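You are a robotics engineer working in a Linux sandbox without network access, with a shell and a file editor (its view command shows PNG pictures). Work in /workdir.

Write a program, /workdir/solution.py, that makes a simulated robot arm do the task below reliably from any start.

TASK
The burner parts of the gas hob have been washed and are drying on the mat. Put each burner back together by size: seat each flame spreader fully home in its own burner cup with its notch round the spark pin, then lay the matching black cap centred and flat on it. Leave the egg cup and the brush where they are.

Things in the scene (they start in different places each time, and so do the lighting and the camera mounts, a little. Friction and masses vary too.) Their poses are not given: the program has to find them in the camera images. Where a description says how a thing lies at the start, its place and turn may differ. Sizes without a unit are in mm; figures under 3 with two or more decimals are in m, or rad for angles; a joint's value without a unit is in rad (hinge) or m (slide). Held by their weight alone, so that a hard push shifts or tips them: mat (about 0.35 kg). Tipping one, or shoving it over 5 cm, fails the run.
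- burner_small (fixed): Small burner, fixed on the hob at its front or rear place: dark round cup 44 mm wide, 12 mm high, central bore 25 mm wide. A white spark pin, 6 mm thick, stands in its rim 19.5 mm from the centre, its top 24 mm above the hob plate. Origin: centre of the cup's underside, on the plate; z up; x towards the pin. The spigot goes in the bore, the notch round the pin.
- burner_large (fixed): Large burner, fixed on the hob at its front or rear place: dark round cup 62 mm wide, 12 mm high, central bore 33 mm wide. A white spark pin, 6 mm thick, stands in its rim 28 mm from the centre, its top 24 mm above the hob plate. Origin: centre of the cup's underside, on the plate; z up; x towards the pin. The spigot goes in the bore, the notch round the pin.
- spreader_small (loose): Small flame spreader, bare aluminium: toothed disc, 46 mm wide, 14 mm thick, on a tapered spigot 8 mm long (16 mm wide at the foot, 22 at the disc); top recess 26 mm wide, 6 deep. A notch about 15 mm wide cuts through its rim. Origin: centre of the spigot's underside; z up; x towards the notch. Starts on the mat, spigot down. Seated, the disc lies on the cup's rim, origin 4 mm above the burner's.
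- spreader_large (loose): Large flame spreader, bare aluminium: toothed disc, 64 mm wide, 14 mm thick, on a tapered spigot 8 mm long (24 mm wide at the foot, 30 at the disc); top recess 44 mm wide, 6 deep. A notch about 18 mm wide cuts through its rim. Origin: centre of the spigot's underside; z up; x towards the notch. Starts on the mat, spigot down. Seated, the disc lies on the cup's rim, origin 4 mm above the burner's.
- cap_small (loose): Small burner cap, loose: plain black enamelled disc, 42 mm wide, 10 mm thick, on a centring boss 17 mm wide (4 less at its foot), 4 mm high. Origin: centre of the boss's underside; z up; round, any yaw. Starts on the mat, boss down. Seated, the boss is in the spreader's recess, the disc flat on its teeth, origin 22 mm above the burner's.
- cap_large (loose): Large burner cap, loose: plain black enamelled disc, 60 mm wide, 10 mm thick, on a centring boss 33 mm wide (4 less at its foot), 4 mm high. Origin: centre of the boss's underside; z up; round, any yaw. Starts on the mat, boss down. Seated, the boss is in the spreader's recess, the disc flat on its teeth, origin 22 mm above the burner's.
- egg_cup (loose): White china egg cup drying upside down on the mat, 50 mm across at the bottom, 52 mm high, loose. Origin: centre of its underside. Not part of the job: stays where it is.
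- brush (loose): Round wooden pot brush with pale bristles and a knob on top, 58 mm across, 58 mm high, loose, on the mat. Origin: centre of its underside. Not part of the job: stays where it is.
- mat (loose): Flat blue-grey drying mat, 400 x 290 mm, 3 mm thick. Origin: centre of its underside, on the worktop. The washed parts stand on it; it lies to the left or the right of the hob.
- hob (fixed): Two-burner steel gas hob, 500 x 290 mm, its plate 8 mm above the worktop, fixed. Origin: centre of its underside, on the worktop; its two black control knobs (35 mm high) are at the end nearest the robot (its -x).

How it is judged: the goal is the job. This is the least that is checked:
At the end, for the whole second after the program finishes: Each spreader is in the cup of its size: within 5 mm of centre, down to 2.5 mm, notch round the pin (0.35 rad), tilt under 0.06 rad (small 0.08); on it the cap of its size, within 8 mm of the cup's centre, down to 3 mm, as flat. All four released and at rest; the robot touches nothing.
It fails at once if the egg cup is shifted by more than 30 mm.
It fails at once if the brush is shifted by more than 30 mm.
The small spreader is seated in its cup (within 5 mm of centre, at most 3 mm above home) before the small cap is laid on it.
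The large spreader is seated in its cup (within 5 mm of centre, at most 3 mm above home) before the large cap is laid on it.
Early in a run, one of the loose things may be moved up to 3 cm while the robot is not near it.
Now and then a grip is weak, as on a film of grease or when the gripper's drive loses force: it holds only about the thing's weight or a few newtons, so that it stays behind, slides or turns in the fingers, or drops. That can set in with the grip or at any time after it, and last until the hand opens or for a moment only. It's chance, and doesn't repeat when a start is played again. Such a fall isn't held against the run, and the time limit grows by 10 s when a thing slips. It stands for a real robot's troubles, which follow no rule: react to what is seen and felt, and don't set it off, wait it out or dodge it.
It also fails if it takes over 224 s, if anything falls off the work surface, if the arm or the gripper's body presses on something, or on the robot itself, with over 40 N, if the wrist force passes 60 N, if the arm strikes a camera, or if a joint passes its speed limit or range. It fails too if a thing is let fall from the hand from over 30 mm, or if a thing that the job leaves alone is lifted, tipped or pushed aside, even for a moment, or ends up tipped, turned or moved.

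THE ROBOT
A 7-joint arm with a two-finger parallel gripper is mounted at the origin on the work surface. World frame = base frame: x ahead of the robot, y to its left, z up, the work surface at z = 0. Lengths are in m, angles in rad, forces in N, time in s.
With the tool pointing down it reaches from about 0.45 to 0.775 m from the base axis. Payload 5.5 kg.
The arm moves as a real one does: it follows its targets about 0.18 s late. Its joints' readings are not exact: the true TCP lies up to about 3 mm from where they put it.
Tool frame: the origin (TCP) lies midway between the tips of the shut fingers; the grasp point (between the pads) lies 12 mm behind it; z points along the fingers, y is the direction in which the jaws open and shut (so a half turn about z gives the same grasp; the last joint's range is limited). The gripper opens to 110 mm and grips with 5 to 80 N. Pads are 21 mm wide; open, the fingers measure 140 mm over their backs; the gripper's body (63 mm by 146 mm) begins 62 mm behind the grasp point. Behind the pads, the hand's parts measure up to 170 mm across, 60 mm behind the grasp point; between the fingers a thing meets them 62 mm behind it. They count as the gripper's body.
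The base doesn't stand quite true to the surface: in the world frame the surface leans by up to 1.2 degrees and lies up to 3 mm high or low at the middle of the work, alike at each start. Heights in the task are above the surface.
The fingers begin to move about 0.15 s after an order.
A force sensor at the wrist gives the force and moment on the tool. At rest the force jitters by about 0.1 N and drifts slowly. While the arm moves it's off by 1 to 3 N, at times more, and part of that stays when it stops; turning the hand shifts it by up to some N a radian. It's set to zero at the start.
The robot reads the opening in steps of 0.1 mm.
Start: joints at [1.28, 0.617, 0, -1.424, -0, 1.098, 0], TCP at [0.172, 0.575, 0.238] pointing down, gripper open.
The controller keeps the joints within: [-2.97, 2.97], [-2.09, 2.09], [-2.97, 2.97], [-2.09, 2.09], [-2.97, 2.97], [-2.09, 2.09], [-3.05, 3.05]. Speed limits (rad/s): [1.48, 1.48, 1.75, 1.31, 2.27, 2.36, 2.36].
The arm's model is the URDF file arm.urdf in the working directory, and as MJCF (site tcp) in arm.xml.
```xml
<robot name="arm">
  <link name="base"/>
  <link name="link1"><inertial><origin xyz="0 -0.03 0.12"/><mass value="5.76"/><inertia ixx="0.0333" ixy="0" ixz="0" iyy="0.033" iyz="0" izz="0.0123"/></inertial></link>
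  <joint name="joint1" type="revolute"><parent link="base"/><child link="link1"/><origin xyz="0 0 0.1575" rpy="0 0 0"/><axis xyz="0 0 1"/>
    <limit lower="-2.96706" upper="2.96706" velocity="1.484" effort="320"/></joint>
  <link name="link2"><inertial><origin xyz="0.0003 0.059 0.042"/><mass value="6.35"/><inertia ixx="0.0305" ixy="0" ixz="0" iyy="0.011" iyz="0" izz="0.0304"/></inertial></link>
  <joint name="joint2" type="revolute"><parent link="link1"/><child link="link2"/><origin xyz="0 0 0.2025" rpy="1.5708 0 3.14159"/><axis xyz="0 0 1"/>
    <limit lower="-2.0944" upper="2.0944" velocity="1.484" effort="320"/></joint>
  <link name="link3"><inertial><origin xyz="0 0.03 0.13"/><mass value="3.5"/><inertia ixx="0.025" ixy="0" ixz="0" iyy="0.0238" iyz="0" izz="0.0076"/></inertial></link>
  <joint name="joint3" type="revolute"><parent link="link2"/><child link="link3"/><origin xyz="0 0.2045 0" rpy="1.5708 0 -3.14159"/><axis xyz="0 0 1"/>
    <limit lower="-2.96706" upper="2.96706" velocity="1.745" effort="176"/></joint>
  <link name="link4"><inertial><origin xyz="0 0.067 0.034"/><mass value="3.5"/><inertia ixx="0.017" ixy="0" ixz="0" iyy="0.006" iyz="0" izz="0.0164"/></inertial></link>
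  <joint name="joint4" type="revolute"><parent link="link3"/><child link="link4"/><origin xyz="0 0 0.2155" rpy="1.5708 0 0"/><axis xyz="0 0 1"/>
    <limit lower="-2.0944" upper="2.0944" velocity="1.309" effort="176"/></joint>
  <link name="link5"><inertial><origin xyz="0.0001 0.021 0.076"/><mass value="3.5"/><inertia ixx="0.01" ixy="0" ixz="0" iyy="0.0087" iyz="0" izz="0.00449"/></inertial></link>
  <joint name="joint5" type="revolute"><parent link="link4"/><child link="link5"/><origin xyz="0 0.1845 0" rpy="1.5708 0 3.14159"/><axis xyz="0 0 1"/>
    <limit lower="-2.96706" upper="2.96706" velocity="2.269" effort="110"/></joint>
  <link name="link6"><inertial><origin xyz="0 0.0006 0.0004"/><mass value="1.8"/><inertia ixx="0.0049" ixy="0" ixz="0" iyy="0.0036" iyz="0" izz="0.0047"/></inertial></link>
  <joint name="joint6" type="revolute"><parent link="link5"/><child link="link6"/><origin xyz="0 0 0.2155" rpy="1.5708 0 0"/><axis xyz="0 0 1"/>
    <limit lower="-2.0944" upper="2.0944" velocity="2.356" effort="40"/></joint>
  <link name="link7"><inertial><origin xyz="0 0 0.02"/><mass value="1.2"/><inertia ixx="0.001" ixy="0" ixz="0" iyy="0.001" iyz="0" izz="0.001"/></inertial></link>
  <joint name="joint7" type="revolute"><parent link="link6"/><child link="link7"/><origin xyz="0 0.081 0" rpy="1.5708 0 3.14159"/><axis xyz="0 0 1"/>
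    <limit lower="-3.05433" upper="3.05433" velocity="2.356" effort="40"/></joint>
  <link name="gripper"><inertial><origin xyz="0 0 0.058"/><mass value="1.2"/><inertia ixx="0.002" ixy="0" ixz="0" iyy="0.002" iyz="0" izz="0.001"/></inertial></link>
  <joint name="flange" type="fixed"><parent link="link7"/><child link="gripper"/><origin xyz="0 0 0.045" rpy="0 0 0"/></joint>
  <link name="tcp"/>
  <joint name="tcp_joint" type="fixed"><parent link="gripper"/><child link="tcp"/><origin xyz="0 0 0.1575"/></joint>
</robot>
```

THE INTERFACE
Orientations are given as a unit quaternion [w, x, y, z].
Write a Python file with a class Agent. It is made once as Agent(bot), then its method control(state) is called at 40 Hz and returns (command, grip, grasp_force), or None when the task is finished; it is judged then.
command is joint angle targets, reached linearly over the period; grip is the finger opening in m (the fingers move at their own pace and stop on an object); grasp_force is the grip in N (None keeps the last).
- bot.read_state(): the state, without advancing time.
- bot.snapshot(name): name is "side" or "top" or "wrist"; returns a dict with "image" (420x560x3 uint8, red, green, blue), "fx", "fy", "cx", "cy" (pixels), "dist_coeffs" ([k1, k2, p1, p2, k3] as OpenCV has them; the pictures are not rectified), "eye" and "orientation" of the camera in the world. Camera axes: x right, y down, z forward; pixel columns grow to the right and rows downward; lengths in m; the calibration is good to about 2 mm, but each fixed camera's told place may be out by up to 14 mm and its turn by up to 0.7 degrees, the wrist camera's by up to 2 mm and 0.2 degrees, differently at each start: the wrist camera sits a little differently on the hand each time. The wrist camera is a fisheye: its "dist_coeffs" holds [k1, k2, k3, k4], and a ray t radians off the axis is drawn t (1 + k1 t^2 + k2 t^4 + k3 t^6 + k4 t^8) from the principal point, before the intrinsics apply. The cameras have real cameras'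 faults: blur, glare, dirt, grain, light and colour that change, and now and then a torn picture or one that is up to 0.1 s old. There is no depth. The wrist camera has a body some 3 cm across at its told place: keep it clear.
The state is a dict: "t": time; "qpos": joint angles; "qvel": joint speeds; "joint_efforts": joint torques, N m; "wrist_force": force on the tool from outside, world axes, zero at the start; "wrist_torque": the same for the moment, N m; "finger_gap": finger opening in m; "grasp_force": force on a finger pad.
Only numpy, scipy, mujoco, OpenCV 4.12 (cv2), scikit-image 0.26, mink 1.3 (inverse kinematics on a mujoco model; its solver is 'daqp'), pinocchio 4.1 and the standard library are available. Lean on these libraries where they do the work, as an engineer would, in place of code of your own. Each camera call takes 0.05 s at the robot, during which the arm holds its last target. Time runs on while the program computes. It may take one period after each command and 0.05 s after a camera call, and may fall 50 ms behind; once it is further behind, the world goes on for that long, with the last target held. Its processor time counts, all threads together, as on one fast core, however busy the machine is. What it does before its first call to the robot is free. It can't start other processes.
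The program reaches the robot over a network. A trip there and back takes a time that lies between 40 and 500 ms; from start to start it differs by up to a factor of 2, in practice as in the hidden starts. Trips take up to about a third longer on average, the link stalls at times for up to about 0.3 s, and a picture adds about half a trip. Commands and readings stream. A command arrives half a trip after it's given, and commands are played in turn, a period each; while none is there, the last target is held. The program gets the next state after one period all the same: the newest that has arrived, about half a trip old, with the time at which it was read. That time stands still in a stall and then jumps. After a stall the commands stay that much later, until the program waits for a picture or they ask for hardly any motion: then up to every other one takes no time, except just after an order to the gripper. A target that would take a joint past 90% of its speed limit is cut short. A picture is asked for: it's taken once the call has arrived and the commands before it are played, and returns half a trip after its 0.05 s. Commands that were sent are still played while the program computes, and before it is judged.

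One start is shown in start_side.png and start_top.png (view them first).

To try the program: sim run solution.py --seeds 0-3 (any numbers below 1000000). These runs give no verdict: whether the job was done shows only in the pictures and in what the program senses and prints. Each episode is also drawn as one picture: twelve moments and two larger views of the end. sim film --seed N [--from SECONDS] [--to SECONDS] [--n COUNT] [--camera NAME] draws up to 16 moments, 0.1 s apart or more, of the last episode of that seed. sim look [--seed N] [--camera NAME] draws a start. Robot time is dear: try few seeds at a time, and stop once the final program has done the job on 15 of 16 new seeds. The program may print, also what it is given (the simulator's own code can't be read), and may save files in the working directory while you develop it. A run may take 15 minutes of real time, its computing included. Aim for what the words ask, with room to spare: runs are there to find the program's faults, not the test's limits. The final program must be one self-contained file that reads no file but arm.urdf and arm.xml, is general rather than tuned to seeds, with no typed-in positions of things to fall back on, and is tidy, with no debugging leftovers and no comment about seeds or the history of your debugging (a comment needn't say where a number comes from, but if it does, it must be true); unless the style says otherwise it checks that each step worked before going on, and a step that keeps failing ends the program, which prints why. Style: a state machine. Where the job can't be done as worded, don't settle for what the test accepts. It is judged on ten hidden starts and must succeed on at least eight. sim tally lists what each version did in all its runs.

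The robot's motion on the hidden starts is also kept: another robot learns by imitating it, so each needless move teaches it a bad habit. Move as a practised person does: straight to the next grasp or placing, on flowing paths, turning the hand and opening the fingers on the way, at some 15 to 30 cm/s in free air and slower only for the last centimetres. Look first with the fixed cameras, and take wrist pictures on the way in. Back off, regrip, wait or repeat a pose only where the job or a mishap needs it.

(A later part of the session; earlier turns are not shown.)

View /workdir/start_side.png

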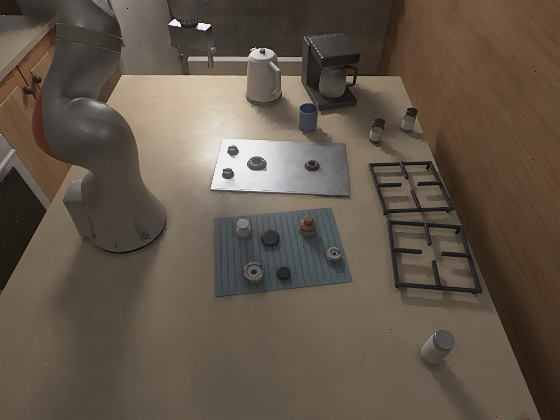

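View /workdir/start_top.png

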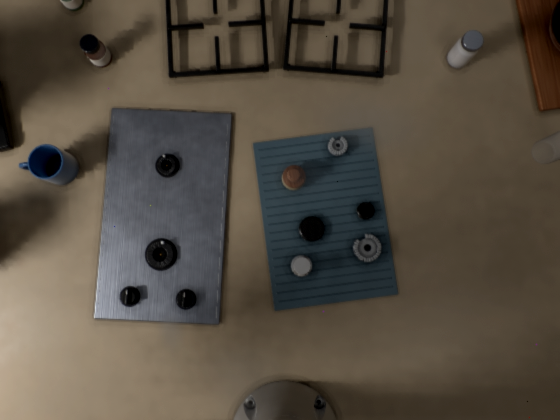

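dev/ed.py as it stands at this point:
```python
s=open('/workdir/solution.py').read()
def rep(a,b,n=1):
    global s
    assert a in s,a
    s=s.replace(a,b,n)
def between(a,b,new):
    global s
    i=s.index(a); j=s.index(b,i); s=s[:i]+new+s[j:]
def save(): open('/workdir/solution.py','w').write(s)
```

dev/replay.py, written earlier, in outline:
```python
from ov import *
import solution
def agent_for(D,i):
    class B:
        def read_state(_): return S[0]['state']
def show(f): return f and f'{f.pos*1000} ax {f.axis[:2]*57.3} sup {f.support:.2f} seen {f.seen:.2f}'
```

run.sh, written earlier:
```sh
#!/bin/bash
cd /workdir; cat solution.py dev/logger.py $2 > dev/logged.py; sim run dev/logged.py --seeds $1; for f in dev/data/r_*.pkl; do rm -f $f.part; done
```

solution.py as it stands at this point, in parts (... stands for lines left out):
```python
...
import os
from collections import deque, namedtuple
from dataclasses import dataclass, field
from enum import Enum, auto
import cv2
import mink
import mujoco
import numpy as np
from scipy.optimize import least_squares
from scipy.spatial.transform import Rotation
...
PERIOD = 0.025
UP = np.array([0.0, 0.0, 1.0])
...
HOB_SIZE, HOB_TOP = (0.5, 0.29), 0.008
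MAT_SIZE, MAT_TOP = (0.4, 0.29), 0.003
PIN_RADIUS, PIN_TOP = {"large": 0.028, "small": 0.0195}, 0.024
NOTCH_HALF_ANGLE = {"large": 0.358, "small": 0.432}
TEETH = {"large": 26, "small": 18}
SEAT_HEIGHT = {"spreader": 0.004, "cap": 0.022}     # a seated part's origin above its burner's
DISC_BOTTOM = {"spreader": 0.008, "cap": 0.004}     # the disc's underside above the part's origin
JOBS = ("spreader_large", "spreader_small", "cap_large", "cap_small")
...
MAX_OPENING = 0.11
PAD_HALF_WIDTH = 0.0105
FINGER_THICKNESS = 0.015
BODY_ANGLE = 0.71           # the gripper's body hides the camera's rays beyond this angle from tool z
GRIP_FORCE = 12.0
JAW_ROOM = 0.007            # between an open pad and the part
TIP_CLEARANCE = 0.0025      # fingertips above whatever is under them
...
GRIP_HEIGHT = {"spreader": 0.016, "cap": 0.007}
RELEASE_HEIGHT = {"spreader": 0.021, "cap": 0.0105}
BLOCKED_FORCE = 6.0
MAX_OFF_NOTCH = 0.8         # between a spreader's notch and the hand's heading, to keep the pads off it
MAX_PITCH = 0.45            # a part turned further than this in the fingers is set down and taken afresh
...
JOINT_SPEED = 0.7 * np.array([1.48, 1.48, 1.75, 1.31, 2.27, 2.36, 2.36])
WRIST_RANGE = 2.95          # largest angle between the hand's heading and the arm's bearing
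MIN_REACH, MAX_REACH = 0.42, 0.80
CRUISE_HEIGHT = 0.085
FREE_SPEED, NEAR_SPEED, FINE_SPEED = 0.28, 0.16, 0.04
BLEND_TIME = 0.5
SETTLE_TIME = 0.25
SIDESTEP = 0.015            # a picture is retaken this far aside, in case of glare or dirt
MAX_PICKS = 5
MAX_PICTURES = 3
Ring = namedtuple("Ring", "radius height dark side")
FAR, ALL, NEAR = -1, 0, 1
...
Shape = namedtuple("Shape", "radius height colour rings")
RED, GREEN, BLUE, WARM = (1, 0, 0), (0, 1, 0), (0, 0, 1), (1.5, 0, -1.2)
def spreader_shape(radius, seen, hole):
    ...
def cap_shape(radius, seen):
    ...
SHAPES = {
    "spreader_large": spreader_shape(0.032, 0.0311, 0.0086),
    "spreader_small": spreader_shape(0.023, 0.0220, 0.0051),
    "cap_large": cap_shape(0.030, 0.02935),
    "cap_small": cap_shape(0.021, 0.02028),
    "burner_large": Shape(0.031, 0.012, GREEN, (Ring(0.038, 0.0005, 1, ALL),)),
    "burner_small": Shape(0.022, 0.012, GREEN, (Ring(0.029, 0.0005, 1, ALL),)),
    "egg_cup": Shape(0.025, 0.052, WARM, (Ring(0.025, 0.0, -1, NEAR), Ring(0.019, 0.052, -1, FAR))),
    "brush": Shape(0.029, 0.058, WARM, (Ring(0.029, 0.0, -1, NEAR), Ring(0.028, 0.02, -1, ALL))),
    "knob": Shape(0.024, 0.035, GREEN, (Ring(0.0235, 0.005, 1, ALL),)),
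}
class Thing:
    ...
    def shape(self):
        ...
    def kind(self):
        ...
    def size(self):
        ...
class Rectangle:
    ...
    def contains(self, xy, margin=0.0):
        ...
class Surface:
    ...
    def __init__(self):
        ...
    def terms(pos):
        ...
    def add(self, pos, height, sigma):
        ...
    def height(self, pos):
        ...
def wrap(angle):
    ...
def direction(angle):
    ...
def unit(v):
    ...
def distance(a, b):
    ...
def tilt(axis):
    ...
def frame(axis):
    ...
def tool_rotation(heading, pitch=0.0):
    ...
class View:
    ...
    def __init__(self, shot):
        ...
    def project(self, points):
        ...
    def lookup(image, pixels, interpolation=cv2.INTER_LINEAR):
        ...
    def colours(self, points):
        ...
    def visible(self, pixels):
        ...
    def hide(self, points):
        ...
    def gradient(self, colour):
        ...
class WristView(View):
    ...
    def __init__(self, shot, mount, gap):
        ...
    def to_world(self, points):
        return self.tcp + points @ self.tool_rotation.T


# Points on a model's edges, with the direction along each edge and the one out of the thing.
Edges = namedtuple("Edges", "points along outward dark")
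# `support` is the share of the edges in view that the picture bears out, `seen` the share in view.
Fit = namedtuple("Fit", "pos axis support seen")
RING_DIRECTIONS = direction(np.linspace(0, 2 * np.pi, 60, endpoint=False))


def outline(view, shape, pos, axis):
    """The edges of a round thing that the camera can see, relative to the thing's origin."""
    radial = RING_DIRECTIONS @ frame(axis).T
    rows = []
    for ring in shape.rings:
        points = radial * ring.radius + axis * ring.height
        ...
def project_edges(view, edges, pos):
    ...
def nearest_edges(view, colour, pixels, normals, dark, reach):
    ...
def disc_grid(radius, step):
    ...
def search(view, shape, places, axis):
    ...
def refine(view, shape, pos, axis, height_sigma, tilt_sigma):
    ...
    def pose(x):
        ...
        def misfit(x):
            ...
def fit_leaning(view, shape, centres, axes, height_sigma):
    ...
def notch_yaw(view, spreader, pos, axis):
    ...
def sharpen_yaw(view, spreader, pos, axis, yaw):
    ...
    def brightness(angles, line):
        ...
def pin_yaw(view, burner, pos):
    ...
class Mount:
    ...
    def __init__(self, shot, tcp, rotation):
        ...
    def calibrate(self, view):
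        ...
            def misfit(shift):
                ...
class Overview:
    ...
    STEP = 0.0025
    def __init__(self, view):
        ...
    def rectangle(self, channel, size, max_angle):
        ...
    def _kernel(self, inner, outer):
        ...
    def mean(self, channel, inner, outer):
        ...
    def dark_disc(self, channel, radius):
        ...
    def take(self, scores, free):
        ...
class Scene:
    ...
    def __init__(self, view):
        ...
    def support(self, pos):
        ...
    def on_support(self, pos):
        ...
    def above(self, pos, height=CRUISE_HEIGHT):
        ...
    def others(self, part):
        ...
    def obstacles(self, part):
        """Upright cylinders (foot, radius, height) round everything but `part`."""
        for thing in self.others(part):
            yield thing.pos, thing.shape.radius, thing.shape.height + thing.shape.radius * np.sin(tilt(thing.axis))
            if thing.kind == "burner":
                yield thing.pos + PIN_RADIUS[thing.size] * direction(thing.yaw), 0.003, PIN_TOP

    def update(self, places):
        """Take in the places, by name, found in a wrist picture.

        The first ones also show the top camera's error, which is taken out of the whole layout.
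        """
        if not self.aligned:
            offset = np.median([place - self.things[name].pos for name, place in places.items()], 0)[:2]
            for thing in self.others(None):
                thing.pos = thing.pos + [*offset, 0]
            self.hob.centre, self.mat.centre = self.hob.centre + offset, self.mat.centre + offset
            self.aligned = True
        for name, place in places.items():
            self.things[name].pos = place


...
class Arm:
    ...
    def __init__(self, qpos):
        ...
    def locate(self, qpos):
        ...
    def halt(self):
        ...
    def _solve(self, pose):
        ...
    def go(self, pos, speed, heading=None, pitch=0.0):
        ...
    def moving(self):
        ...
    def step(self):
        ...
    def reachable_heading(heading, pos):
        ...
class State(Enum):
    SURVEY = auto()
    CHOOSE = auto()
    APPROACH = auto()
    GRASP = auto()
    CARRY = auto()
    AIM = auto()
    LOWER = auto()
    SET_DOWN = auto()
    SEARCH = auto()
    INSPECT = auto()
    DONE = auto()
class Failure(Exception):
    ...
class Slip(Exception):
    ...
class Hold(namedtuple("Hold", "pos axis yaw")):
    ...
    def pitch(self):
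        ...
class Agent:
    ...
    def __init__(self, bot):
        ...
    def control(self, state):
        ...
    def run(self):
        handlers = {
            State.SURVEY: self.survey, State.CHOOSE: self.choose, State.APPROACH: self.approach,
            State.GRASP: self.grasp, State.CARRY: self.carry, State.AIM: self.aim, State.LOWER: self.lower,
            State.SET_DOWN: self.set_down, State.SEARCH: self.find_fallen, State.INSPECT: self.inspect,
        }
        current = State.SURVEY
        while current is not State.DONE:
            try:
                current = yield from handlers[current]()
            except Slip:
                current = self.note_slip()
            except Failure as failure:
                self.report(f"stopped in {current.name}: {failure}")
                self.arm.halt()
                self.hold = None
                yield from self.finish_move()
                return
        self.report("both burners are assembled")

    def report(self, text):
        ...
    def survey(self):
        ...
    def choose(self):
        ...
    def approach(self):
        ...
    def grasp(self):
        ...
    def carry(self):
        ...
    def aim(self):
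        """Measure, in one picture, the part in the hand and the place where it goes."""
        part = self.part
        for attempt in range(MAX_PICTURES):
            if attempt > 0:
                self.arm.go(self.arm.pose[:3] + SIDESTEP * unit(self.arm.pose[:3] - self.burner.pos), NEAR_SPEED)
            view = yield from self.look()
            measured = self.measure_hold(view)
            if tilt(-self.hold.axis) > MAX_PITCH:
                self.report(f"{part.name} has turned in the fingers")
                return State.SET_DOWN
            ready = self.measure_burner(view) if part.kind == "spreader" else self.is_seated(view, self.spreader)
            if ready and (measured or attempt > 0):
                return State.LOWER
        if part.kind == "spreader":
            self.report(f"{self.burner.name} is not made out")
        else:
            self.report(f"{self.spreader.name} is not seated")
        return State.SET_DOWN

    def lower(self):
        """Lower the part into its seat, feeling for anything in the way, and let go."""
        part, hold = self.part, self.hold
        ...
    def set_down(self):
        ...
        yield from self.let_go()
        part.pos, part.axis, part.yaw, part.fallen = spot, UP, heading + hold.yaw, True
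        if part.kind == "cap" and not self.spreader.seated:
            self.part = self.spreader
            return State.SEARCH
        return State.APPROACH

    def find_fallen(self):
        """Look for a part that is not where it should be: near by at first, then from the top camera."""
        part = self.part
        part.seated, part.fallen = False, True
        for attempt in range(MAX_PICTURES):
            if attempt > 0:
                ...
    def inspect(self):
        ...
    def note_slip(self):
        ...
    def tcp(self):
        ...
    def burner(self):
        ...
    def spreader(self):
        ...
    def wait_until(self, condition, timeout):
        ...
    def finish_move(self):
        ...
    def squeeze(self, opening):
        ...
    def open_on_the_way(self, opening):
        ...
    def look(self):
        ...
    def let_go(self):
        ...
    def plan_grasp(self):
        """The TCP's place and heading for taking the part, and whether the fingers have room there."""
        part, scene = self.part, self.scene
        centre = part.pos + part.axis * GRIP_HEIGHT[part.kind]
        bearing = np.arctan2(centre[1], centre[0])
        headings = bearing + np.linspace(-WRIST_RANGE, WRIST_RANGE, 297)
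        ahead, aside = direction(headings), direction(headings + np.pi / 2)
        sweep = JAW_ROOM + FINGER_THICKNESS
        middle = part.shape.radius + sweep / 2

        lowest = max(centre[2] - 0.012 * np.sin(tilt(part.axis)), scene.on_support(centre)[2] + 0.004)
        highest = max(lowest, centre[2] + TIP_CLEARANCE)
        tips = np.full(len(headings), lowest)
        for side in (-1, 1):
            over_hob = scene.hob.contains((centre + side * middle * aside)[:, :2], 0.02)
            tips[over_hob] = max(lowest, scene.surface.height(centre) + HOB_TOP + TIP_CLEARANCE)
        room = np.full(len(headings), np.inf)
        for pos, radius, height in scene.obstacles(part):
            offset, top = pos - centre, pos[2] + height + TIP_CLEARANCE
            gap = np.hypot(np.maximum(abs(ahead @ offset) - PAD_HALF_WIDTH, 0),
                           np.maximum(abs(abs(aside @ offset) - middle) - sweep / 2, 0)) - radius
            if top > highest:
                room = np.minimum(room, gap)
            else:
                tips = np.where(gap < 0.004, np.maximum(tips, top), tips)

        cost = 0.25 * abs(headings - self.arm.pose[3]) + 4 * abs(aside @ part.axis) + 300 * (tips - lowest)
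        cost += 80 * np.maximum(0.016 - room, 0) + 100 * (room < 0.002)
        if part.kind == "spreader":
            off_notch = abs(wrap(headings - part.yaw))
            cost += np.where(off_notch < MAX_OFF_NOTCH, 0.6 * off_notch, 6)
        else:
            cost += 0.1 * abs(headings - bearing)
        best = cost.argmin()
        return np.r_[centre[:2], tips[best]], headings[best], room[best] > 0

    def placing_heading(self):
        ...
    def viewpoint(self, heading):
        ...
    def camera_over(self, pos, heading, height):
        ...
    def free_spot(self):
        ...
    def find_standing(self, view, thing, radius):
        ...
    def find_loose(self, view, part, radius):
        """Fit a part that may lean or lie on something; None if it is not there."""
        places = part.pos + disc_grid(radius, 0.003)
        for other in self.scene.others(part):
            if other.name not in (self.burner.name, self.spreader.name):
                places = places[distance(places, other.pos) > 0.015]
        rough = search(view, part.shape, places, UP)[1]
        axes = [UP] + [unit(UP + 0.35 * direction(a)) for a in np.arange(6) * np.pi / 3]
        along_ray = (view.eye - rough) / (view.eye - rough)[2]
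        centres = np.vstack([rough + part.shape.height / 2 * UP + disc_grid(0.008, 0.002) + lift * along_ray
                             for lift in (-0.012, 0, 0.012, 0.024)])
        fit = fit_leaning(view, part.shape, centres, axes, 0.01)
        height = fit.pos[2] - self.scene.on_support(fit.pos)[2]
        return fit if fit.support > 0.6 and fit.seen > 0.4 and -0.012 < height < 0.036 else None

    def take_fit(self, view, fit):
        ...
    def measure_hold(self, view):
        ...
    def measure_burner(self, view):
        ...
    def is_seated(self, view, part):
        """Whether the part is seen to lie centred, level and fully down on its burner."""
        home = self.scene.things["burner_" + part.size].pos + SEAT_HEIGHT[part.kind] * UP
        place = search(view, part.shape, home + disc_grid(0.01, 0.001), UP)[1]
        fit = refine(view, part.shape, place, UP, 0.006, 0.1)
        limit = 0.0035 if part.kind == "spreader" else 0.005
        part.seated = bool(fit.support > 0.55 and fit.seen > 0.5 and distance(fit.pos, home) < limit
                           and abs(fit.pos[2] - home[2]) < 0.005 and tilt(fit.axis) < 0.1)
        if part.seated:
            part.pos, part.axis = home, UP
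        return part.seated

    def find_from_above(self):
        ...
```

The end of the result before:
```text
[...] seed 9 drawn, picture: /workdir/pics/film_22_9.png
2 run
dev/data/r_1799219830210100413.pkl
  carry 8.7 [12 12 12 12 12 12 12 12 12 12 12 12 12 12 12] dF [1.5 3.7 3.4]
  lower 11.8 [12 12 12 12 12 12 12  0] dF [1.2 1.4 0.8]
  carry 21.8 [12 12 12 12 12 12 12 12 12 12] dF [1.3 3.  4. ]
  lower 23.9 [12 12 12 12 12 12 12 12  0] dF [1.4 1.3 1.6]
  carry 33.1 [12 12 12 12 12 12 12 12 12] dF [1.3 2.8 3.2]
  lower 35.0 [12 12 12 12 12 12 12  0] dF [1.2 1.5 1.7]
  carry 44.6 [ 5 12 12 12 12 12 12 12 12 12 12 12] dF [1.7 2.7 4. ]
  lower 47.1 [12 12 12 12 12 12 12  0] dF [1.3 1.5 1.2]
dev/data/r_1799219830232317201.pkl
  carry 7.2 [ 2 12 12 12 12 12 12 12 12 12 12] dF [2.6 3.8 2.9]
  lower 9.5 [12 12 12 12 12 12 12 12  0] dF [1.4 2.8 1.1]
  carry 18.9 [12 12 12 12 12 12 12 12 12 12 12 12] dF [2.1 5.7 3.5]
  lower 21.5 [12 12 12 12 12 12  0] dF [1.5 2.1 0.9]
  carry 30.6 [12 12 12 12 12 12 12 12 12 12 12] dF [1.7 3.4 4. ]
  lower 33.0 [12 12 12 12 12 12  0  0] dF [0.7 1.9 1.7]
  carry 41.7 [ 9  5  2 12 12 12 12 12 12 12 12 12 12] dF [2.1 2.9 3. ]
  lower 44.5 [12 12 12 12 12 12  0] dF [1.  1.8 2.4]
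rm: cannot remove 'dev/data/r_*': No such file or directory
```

```bash
cd /workdir; cat > dev/e4.py <<'E'
from ed import *
rep('''        axes = [UP] + [unit(UP + 0.35 * direction(a)) for a in np.arange(6) * np.pi / 3]
        along_ray''','''        if not self.scene.may_lean(part, rough):
            rough = search(view, part.shape, self.scene.on_support(rough) + disc_grid(0.012, 0.001), UP)[1]
            fit = refine(view, part.shape, rough, UP, 0.002, 0.01)
            return fit if fit.support > 0.6 and fit.seen > 0.4 else None
        along_ray''')
rep("fit_leaning(view, part.shape, centres, axes, 0.01)","fit_leaning(view, part.shape, centres, LEANING_AXES, 0.01)")
rep("RING_DIRECTIONS = direction(np.linspace(0, 2 * np.pi, 60, endpoint=False))\n","RING_DIRECTIONS = direction(np.linspace(0, 2 * np.pi, 60, endpoint=False))\nLEANING_AXES = [UP, *unit(UP + 0.35 * direction(np.arange(6) * np.pi / 3))]\n")
rep("    def update(self, places):",'''    def may_lean(self, part, pos):
        """Whether a part at `pos` could rest on another thing or on the hob's edge."""
        reach = part.shape.radius + 0.008
        return (self.hob.contains(pos[:2], reach) != self.hob.contains(pos[:2], -reach)
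                or any(distance(pos, foot) < reach + radius for foot, radius, _ in self.obstacles(part)))

    def update(self, places):''')
between("        place = search(view, part.shape, home + disc_grid(0.01","        if part.seated:",'''        if part.kind == "spreader":
            centres = home + part.shape.height / 2 * UP + disc_grid(0.01, 0.0015)
            fit, limit = fit_leaning(view, part.shape, centres, LEANING_AXES, 0.006), 0.004
        else:
            place = search(view, part.shape, home + disc_grid(0.01, 0.001), UP)[1]
            fit, limit = refine(view, part.shape, place, UP, 0.006, 0.1), 0.005
        part.seated = bool(fit.support > 0.55 and fit.seen > 0.5 and distance(fit.pos, home) < limit
                           and abs(fit.pos[2] - home[2]) < 0.005 and tilt(fit.axis) < 0.11)
''')
save()
E
python dev/e4.py; mv dev/data/r_* dev/a/
cat > dev/seat.py <<'E'
from replay import *
import solution
for f in sorted(glob.glob('dev/old/r_1799218*'))+sorted(glob.glob(sys.argv[1])):
    D=load(f); S=D['shots']; print(f)
    for i,s in enumerate(S):
        if i<2 or s['cam']!='wrist': continue
        a,v=agent_for(D,i); p=a.part
        if s['st']=='aim' and p.kind=='cap': a.measure_hold(v); th=a.spreader
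        elif s['st'] in('find_fallen','approach') and p.kind=='spreader' and distance(p.pos,a.burner.pos)<.03: th=p
        else: continue
        home=a.burner.pos+.004*UP; ft=fit_leaning(v,th.shape,home+.011*UP+disc_grid(.01,.0015),LEANING_AXES,.006)
        print('  ',s['st'],th.name,a.is_seated(v,th),f'd {distance(ft.pos,home)*1000:.1f} dz {(ft.pos-home)[2]*1000:.1f} tilt {np.degrees(tilt(ft.axis)):.1f} sup {ft.support:.2f}')
E
python dev/seat.py 'dev/a/r_*' | grep -v ^dev
```

```bash
cd /workdir; cat > dev/fault2.py <<'E'
_rng=np.random.default_rng()
_lower=_Base.lower
def _bad(s):
    p=s.part
    if p.picks>1 or getattr(p,'hit',0): return (yield from _lower(s))
    p.hit=1; b=s.burner.pos
    if _rng.random()<.75: off=direction(_rng.uniform(-3.14,3.14))*_rng.uniform(.005,p.shape.radius*1.6); z=.026 if p.kind=='spreader' else .0275
    else:
        n=direction(s.scene.hob.angle+np.pi/2); off=n*np.sign(n@(s.arm.pose[:3]*0+np.r_[s.scene.mat.centre,0]-b))*(.145+_rng.uniform(-.005,.015)); z=.012
    t=b+off; r=np.hypot(*t[:2]); t[:2]*=max(r,.425)/r
    print('   inject',p.name,(t-b)*1000)
    s.arm.go(s.scene.above(t),.2); s.arm.go(t+(z+s.hold.pos[2])*UP,.1); yield from s.finish_move()
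    s.opening=s.opening_goal=2*p.shape.radius+.01
    yield from s.wait_until(lambda:False,1.)
    raise Slip
_Base.lower=_bad
E
dev/run.sh 10-12 dev/fault2.py | grep -v "hold0" | cut -c1-150
```

```text
   find_fallen spreader_large False d 2.5 dz 4.7 tilt 10.1 sup 0.89
   find_fallen spreader_small False d 4.3 dz 8.8 tilt 18.2 sup 0.82
   approach spreader_small False d 3.8 dz 7.3 tilt 16.5 sup 0.74
   find_fallen spreader_small False d 1.2 dz 7.6 tilt 15.8 sup 0.79
   approach spreader_small False d 1.1 dz 6.4 tilt 15.1 sup 0.76
   find_fallen spreader_small False d 11.3 dz 7.0 tilt 23.3 sup 0.79
   approach spreader_small False d 10.8 dz 7.5 tilt 20.8 sup 0.81
   find_fallen spreader_small False d 1.3 dz 8.1 tilt 18.7 sup 0.77
   approach spreader_small False d 2.5 dz 5.8 tilt 14.8 sup 0.85
   find_fallen spreader_small False d 3.5 dz 9.0 tilt 18.3 sup 0.76
   approach spreader_small False d 2.7 dz 7.3 tilt 15.2 sup 0.73
   find_fallen spreader_small False d 1.4 dz 7.6 tilt 17.1 sup 0.81
   approach spreader_small False d 3.3 dz 6.8 tilt 12.8 sup 0.79
   find_fallen spreader_small False d 1.4 dz 7.1 tilt 16.9 sup 0.81
   approach spreader_small False d 0.6 dz 8.0 tilt 16.8 sup 0.80
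   find_fallen spreader_small False d 3.0 dz 3.1 tilt 12.0 sup 0.77
   approach spreader_small False d 3.9 dz 6.9 tilt 12.2 sup 0.82
   find_fallen spreader_small False d 4.5 dz 8.7 tilt 18.0 sup 0.78
   approach spreader_small False d 4.8 dz 7.9 tilt 16.1 sup 0.74
   approach spreader_small False d 2.6 dz 7.9 tilt 16.0 sup 0.77
   find_fallen spreader_large True d 0.3 dz 0.7 tilt 0.0 sup 0.84
   aim spreader_small True d 1.0 dz 2.7 tilt 0.2 sup 0.81
   aim spreader_large True d 0.6 dz 0.8 tilt 0.4 sup 0.79
   aim spreader_small True d 0.7 dz 0.5 tilt 0.2 sup 0.80
   aim spreader_large True d 0.2 dz -0.2 tilt 0.3 sup 0.82
   aim spreader_large True d 0.6 dz 0.5 tilt 0.1 sup 0.82
   aim spreader_small True d 0.7 dz 1.4 tilt 0.2 sup 0.81
   aim spreader_small True d 1.3 dz 0.8 tilt 0.3 sup 0.81
   aim spreader_large True d 0.3 dz -0.6 tilt 0.3 sup 0.85
   aim spreader_large True d 0.2 dz 0.3 tilt 0.1 sup 0.82
   aim spreader_small True d 0.4 dz 1.0 tilt 0.3 sup 0.80
   aim spreader_small True d 1.1 dz 1.2 tilt 0.2 sup 0.81
   aim spreader_large True d 0.7 dz -0.5 tilt 0.2 sup 0.84
   aim spreader_large True d 1.6 dz 1.9 tilt 0.6 sup 0.77
   aim spreader_small True d 0.6 dz 1.8 tilt 0.2 sup 0.78
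   aim spreader_large True d 0.7 dz 1.0 tilt 0.4 sup 0.78
   aim spreader_small True d 0.3 dz 1.0 tilt 0.2 sup 0.84
   find_fallen spreader_small True d 0.7 dz 1.0 tilt 0.3 sup 0.84
   find_fallen spreader_large True d 1.5 dz -0.7 tilt 0.0 sup 0.84
   aim spreader_small True d 1.6 dz 1.5 tilt 0.2 sup 0.80
   aim spreader_large True d 1.5 dz -0.9 tilt 0.3 sup 0.85
   find_fallen spreader_large True d 1.4 dz -0.4 tilt 0.1 sup 0.87
   find_fallen spreader_small True d 1.5 dz 0.8 tilt 0.2 sup 0.88
   aim spreader_large True d 1.6 dz 0.2 tilt 0.1 sup 0.82
   aim spreader_small True d 2.0 dz 1.1 tilt 0.3 sup 0.76
```

```text
seed 10: ran (54.74 s, 2.24 s of it while the program computed)
  peaks (forces smoothed over 0.04 s; joint_speed as a share of its limit): {'wrist_N': 3.32, 'joint_speed': 0.51}
  printed:
    /workdir/dev/data/r_1799219929172203864.pkl
          fit spreader_large [ 621.9 -163.7    0.3] tilt 0.1 sup 0.83 seen 1.00
          lean spreader_large [361.4 214.8  69.1] tilt 0.0 sup 0.74 seen 0.94 [(0.74, 0), (0.74, 0), (0.74, 0), (0.5, 44)]
          fit burner_large [405.8 203.9  11.4] tilt 0.0 sup 0.98 seen 0.88
          hold [-0.1 -0.1 15.7] axis [  0.    0.  -57.3] yaw -0.5 pin -22.0 gap 63.8 err [-2.8 -2.3 -1.6]
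       inject spreader_large [-34.2   2.4   0. ]
      13.9 s  spreader_large slipped from the fingers
       -> find_fallen 13.9
          lean spreader_large [406.7 196.9  10.7] tilt 0.0 sup 0.41 seen 1.00 [(0.41, 0), (0.39, 17), (0.37, 15), (0.34, 22)]
          lean spreader_large [346.3 204.   11.5] tilt 0.4 sup 0.78 seen 1.00 [(0.78, 0), (0.76, 2), (0.68, 17), (0.83, 4)]
          lean spreader_large [346.5 204.3  12. ] tilt 0.5 sup 0.76 seen 1.00 [(0.76, 1), (0.81, 4), (0.78, 1), (0.81, 5)]
          lean spreader_large [357.7 224.1  73.9] tilt 6.6 sup 0.71 seen 0.94 [(0.6, 2), (0.7, 7), (0.71, 7), (0.48, 52)]
          fit burner_large [405.6 203.9  11.3] tilt 0.1 sup 0.98 seen 1.00
          hold [-2.1  0.5 14.2] axis [  6.5  -1.5 -56.9] yaw -24.0 pin -22.0 gap 64.0 err [-2.8 -2.3 -1.6]
      24.3 s  spreader_large placed
          fit spreader_small [ 599.9 -272.7    0.9] tilt 0.1 sup 0.82 seen 1.00
          lean spreader_small [595.4 175.4  70.1] tilt 0.5 sup 0.67 seen 0.93 [(0.67, 0), (0.68, 2), (0.68, 2), (0.53, 28)]
          fit burner_small [616.2 194.9   8.3] tilt 0.1 sup 0.96 seen 0.92
          hold [-0.3 -0.1 15.8] axis [ -0.4   0.2 -57.3] yaw -0.5 pin 2.0 gap 45.6 err [-3.  -2.2 -1.7]
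       inject spreader_small [ 0.6 11.   0. ]
      35.6 s  spreader_small slipped from the fingers
       -> find_fallen 35.6
          lean spreader_small [623.  199.7  13.2] tilt 0.0 sup 0.42 seen 1.00 [(0.42, 0), (0.35, 29), (0.4, 13), (0.35, 21)]
          lean spreader_small [608.4 188.8  -8.7] tilt 0.0 sup 0.39 seen 1.00 [(0.39, 0), (0.39, 21), (0.41, 14), (0.41, 30)]
          lean spreader_small [626.5 202.5  16. ] tilt 21.6 sup 0.39 seen 1.00 [(0.36, 0), (0.39, 22), (0.38, 26), (0.31, 21)]
          lean spreader_small [623.1 199.1 -11.7] tilt 0.0 sup 0.42 seen 1.00 [(0.42, 0), (0.41, 15), (0.43, 3), (0.4, 9)]
          lean spreader_small [617.7 190.3  14.8] tilt 0.1 sup 0.40 seen 1.00 [(0.4, 0), (0.37, 25), (0.38, 21), (0.4, 24)]
          lean spreader_small [622.7 202.   -7.3] tilt 9.2 sup 0.42 seen 1.00 [(0.38, 0), (0.38, 15), (0.42, 9), (0.34, 3)]
      52.8 s  stopped in SEARCH: spreader_small cannot be found
seed 11: ran (90.04 s, 2.27 s of it while the program computed)
  peaks (forces smoothed over 0.04 s; joint_speed as a share of its limit): {'wrist_N': 12.05, 'joint_speed': 0.69}
  printed:
    /workdir/dev/data/r_1799219929172201934.pkl
          fit spreader_large [381.8 299.8   7.7] tilt 0.1 sup 0.84 seen 1.00
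          lean spreader_large [ 422.6 -124.4   70.4] tilt 0.4 sup 0.72 seen 0.94 [(0.72, 0), (0.71, 1), (0.71, 1), (0.53, 44)]
          fit burner_large [ 459.7 -159.7    8.9] tilt 0.1 sup 0.98 seen 0.88
          hold [-0.6  0.1 15.2] axis [ -0.3  -0.1 -57.3] yaw -0.7 pin -6.0 gap 63.8 err [-3.2 -0.3 -1.2]
       inject spreader_large [  6.9 157.    0. ]
      13.0 s  spreader_large slipped from the fingers
       -> find_fallen 13.0
          lean spreader_large [467.8   6.7   1. ] tilt 0.1 sup 0.87 seen 1.00 [(0.87, 0), (0.84, 9), (0.85, 3), (0.85, 3)]
          lean spreader_large [467.9   7.    1.3] tilt 0.5 sup 0.81 seen 1.00 [(0.81, 0), (0.8, 6), (0.81, 4), (0.82, 6)]
          lean spreader_large [440.  -94.2  70.5] tilt 0.6 sup 0.69 seen 0.94 [(0.69, 1), (0.7, 1), (0.7, 1), (0.56, 45)]
          fit burner_large [ 459.7 -159.6    9. ] tilt 0.2 sup 0.98 seen 1.00
          hold [-0.2  0.1 15.3] axis [ -0.6  -0.1 -57.3] yaw -0.9 pin -6.0 gap 63.8 err [-3.3 -0.3 -1.2]
      23.9 s  spreader_large placed
          fit spreader_small [471.5 108.2   5.4] tilt 0.0 sup 0.81 seen 1.00
          lean spreader_small [ 648.6 -149.1   67.2] tilt 0.3 sup 0.69 seen 0.93 [(0.69, 0), (0.69, 1), (0.69, 1), (0.53, 26)]
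          fit burner_small [ 669.8 -170.9    5.6] tilt 0.1 sup 0.98 seen 0.98
          hold [ 0.7 -0.1 17. ] axis [ -0.2   0.2 -57.3] yaw -0.2 pin -16.0 gap 45.6 err [-3.3 -0.3 -1.3]
       inject spreader_small [  6.2 141.3   0. ]
      35.5 s  spreader_small slipped from the fingers
       -> find_fallen 35.5
          lean spreader_small [678.8 -15.3   0.4] tilt 25.2 sup 0.80 seen 1.00 [(0.65, 0), (0.8, 25), (0.7, 13), (0.64, 6)]
          lean spreader_small [678.6 -15.3   0.4] tilt 25.1 sup 0.79 seen 1.00 [(0.53, 0), (0.79, 25), (0.6, 10), (0.54, 2)]
          lean spreader_small [ 665.5 -150.4   73.7] tilt 25.7 sup 0.68 seen 0.91 [(0.68, 26), (0.68, 27), (0.68, 27), (0.69, 25)]
          fit burner_small [ 669.7 -171.3    5.6] tilt 0.1 sup 0.98 seen 1.00
          hold [-7.4  0.   9. ] axis [ 24.9  -0.2 -51.6] yaw 24.9 pin -16.0 gap 45.9 err [-3.3 -0.4 -1.5]
      47.3 s  spreader_small placed
          fit cap_small [656.9 205.    2.8] tilt 0.0 sup 0.87 seen 1.00
          lean cap_small [ 660.5 -149.2   76.5] tilt 0.2 sup 0.94 seen 0.73 [(0.94, 0), (0.94, 2), (0.94, 2), (0.93, 3)]
          lean spreader_small [ 671.9 -171.4   10.6] tilt 0.2 sup 0.82 seen 0.98 [(0.82, 0), (0.77, 8), (0.81, 2), (0.77, 4)]
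          hold [-1.2 -0.1  6.1] axis [ -0.2   0.1 -57.3] yaw 40.9 pin -16.0 gap 40.5 err [-3.4 -0.4 -1.6]
       inject cap_small [ 7.2 26.2  0. ]
      58.4 s  cap_small slipped from the fingers
       -> find_fallen 58.4
          fit cap_small [ 677.  -165.9   25.8] tilt 3.5 sup 0.49 seen 1.00
          fit cap_small [ 693.6 -112.2    5.7] tilt 0.0 sup 0.82 seen 1.00
          fit cap_small [ 693.5 -112.5    5.5] tilt 0.0 sup 0.78 seen 1.00
      64.9 s  cap_small slipped from the fingers
       -> find_fallen 64.9
          fit cap_small [ 673.1 -177.1   25.7] tilt 2.0 sup 0.34 seen 1.00
          fit cap_small [ 696.8 -111.4    6.2] tilt 0.0 sup 0.90 seen 1.00
          fit cap_small [ 697.3 -111.7    5.4] tilt 0.0 sup 0.78 seen 1.00
      71.2 s  cap_small slipped from the fingers
       -> find_fallen 71.2
          fit cap_small [ 673.  -177.2   25.2] tilt 2.4 sup 0.36 seen 1.00
          fit cap_small [ 700.5 -110.5    6.1] tilt 0.0 sup 0.90 seen 1.00
          fit cap_small [ 700.9 -110.9    5.4] tilt 0.0 sup 0.79 seen 1.00
      77.7 s  cap_small slipped from the fingers
       -> find_fallen 77.7
          fit cap_small [ 673.  -177.4   24.8] tilt 3.3 sup 0.36 seen 1.00
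          fit cap_small [ 704.4 -109.6    6.2] tilt 0.0 sup 0.90 seen 1.00
          fit cap_small [ 704.8 -110.     5.4] tilt 0.0 sup 0.75 seen 1.00
      84.2 s  cap_small slipped from the fingers
       -> find_fallen 84.2
          fit cap_small [ 673.1 -177.5   23.2] tilt 3.3 sup 0.36 seen 1.00
          fit cap_small [ 716.2 -105.7    5.8] tilt 0.0 sup 0.90 seen 1.00
          fit cap_small [ 716.7 -106.2    5.2] tilt 0.0 sup 0.78 seen 1.00
      88.4 s  stopped in GRASP: cap_small is still not in place after 5 grasps
seed 12: ran (64.65 s, 2.73 s of it while the program computed)
  peaks (forces smoothed over 0.04 s; joint_speed as a share of its limit): {'wrist_N': 3.44, 'joint_speed': 0.69}
  printed:
    /workdir/dev/data/r_1799219929111598778.pkl
          fit spreader_large [481.7 217.3   5.8] tilt 0.1 sup 0.78 seen 1.00
          lean spreader_large [ 539.5 -245.7   69.1] tilt 0.3 sup 0.68 seen 0.94 [(0.68, 0), (0.67, 1), (0.68, 1), (0.56, 53)]
          fit burner_large [ 575.6 -297.5    5.2] tilt 0.1 sup 0.98 seen 1.00
          hold [-0.4  0.  15.3] axis [ -0.3  -0.1 -57.3] yaw 0.0 pin -4.0 gap 63.8 err [-0.9 -1.2  0.6]
       inject spreader_large [ -7.  -42.5   0. ]
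      12.5 s  spreader_large slipped from the fingers
       -> find_fallen 12.5
          lean spreader_large [ 572.7 -296.4   14.7] tilt 20.0 sup 0.42 seen 1.00 [(0.36, 0), (0.42, 21), (0.42, 20), (0.39, 15)]
          lean spreader_large [ 563.7 -345.3    7.9] tilt 7.8 sup 0.77 seen 1.00 [(0.74, 0), (0.77, 8), (0.7, 14), (0.69, 15)]
          lean spreader_large [ 563.6 -345.1    7.8] tilt 8.0 sup 0.73 seen 1.00 [(0.64, 1), (0.73, 8), (0.6, 26), (0.71, 10)]
      19.1 s  spreader_large slipped from the fingers
       -> find_fallen 19.1
          lean spreader_large [ 577.9 -292.4    9.2] tilt 14.8 sup 0.45 seen 1.00 [(0.38, 0), (0.45, 15), (0.41, 20), (0.37, 4)]
          lean spreader_large [ 561.9 -350.3    4.9] tilt 0.1 sup 0.75 seen 1.00 [(0.75, 0), (0.78, 3), (0.71, 11), (0.75, 12)]
          lean spreader_large [ 562.6 -347.6    7.9] tilt 8.7 sup 0.72 seen 1.00 [(0.65, 1), (0.72, 7), (0.63, 13), (0.72, 9)]
          lean spreader_large [ 550.1 -345.5   67.8] tilt 7.3 sup 0.70 seen 0.93 [(0.6, 2), (0.7, 7), (0.7, 7), (0.59, 54)]
          fit burner_large [ 576.4 -297.3    6.6] tilt 0.1 sup 0.94 seen 1.00
          hold [-0.   2.1 14.4] axis [ -0.1  -7.3 -56.8] yaw -9.2 pin -5.0 gap 64.0 err [-0.9 -1.1  0.5]
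      28.9 s  spreader_large placed
          fit spreader_small [570.  142.    3.5] tilt 0.1 sup 0.81 seen 1.00
          lean spreader_small [ 350.9 -262.4   68.7] tilt 0.3 sup 0.67 seen 0.93 [(0.67, 0), (0.67, 1), (0.67, 1), (0.53, 25)]
          fit burner_small [ 366.2 -288.4    9.4] tilt 0.1 sup 0.98 seen 0.90
          hold [-0.1 -0.  15.7] axis [ -0.2   0.2 -57.3] yaw 0.7 pin -25.0 gap 45.6 err [-0.9 -1.1  0.5]
       inject spreader_small [ 4.5 -7.7  0. ]
      39.8 s  spreader_small slipped from the fingers
       -> find_fallen 39.8
          lean spreader_small [ 366.7 -288.8   16.1] tilt 0.1 sup 0.82 seen 1.00 [(0.82, 0), (0.83, 3), (0.83, 12), (0.82, 4)]
      41.7 s  spreader_small lies in its seat
          fit cap_small [446.9  57.8   5.8] tilt 0.0 sup 0.94 seen 1.00
          lean cap_small [ 352.9 -266.6   80.3] tilt 0.2 sup 0.89 seen 0.77 [(0.89, 0), (0.89, 2), (0.89, 2), (0.83, 54)]
          lean spreader_small [ 367.2 -288.4   17. ] tilt 0.1 sup 0.75 seen 0.96 [(0.75, 0), (0.72, 19), (0.76, 3), (0.71, 14)]
          hold [-0.8 -0.   6.1] axis [ -0.2   0.1 -57.3] yaw 18.9 pin -25.0 gap 40.5 err [-0.9 -1.1  0.4]
       inject cap_small [ 4.5 -8.3  0. ]
      51.7 s  cap_small slipped from the fingers
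       -> find_fallen 51.7
          fit cap_small [ 369.6 -295.1   34.5] tilt 2.1 sup 0.68 seen 1.00
          lean cap_small [ 370.8 -296.7   38.7] tilt 20.5 sup 0.78 seen 1.00 [(0.66, 0), (0.78, 20), (0.72, 21), (0.73, 15)]
          lean cap_small [ 380.2 -309.7   64.4] tilt 8.6 sup 0.88 seen 1.00 [(0.8, 0), (0.83, 17), (0.79, 16), (0.88, 9)]
          lean cap_small [ 378.9 -306.7   63.5] tilt 7.9 sup 0.87 seen 1.00 [(0.77, 0), (0.87, 8), (0.78, 15), (0.72, 23)]
          lean cap_small [ 378.2 -303.4   63.9] tilt 14.8 sup 0.82 seen 1.00 [(0.75, 0), (0.82, 16), (0.82, 15), (0.75, 9)]
       -> find_fallen 58.8
          fit cap_small [ 368.9 -296.8   37.3] tilt 2.9 sup 0.53 seen 1.00
          lean cap_small [ 276.8 -346.4   35.1] tilt 21.3 sup 0.83 seen 1.00 [(0.7, 0), (0.83, 21), (0.78, 20), (0.82, 25)]
          lean cap_small [ 274.5 -348.3   32.4] tilt 17.2 sup 0.87 seen 1.00 [(0.79, 0), (0.87, 17), (0.84, 18), (0.86, 20)]
      63.0 s  stopped in GRASP: there is no room for the fingers round cap_small
seed 10 drawn, picture: /workdir/pics/film_25_10.png
seed 11 drawn, picture: /workdir/pics/film_25_11.png
seed 12 drawn, picture: /workdir/pics/film_25_12.png
3 run
```

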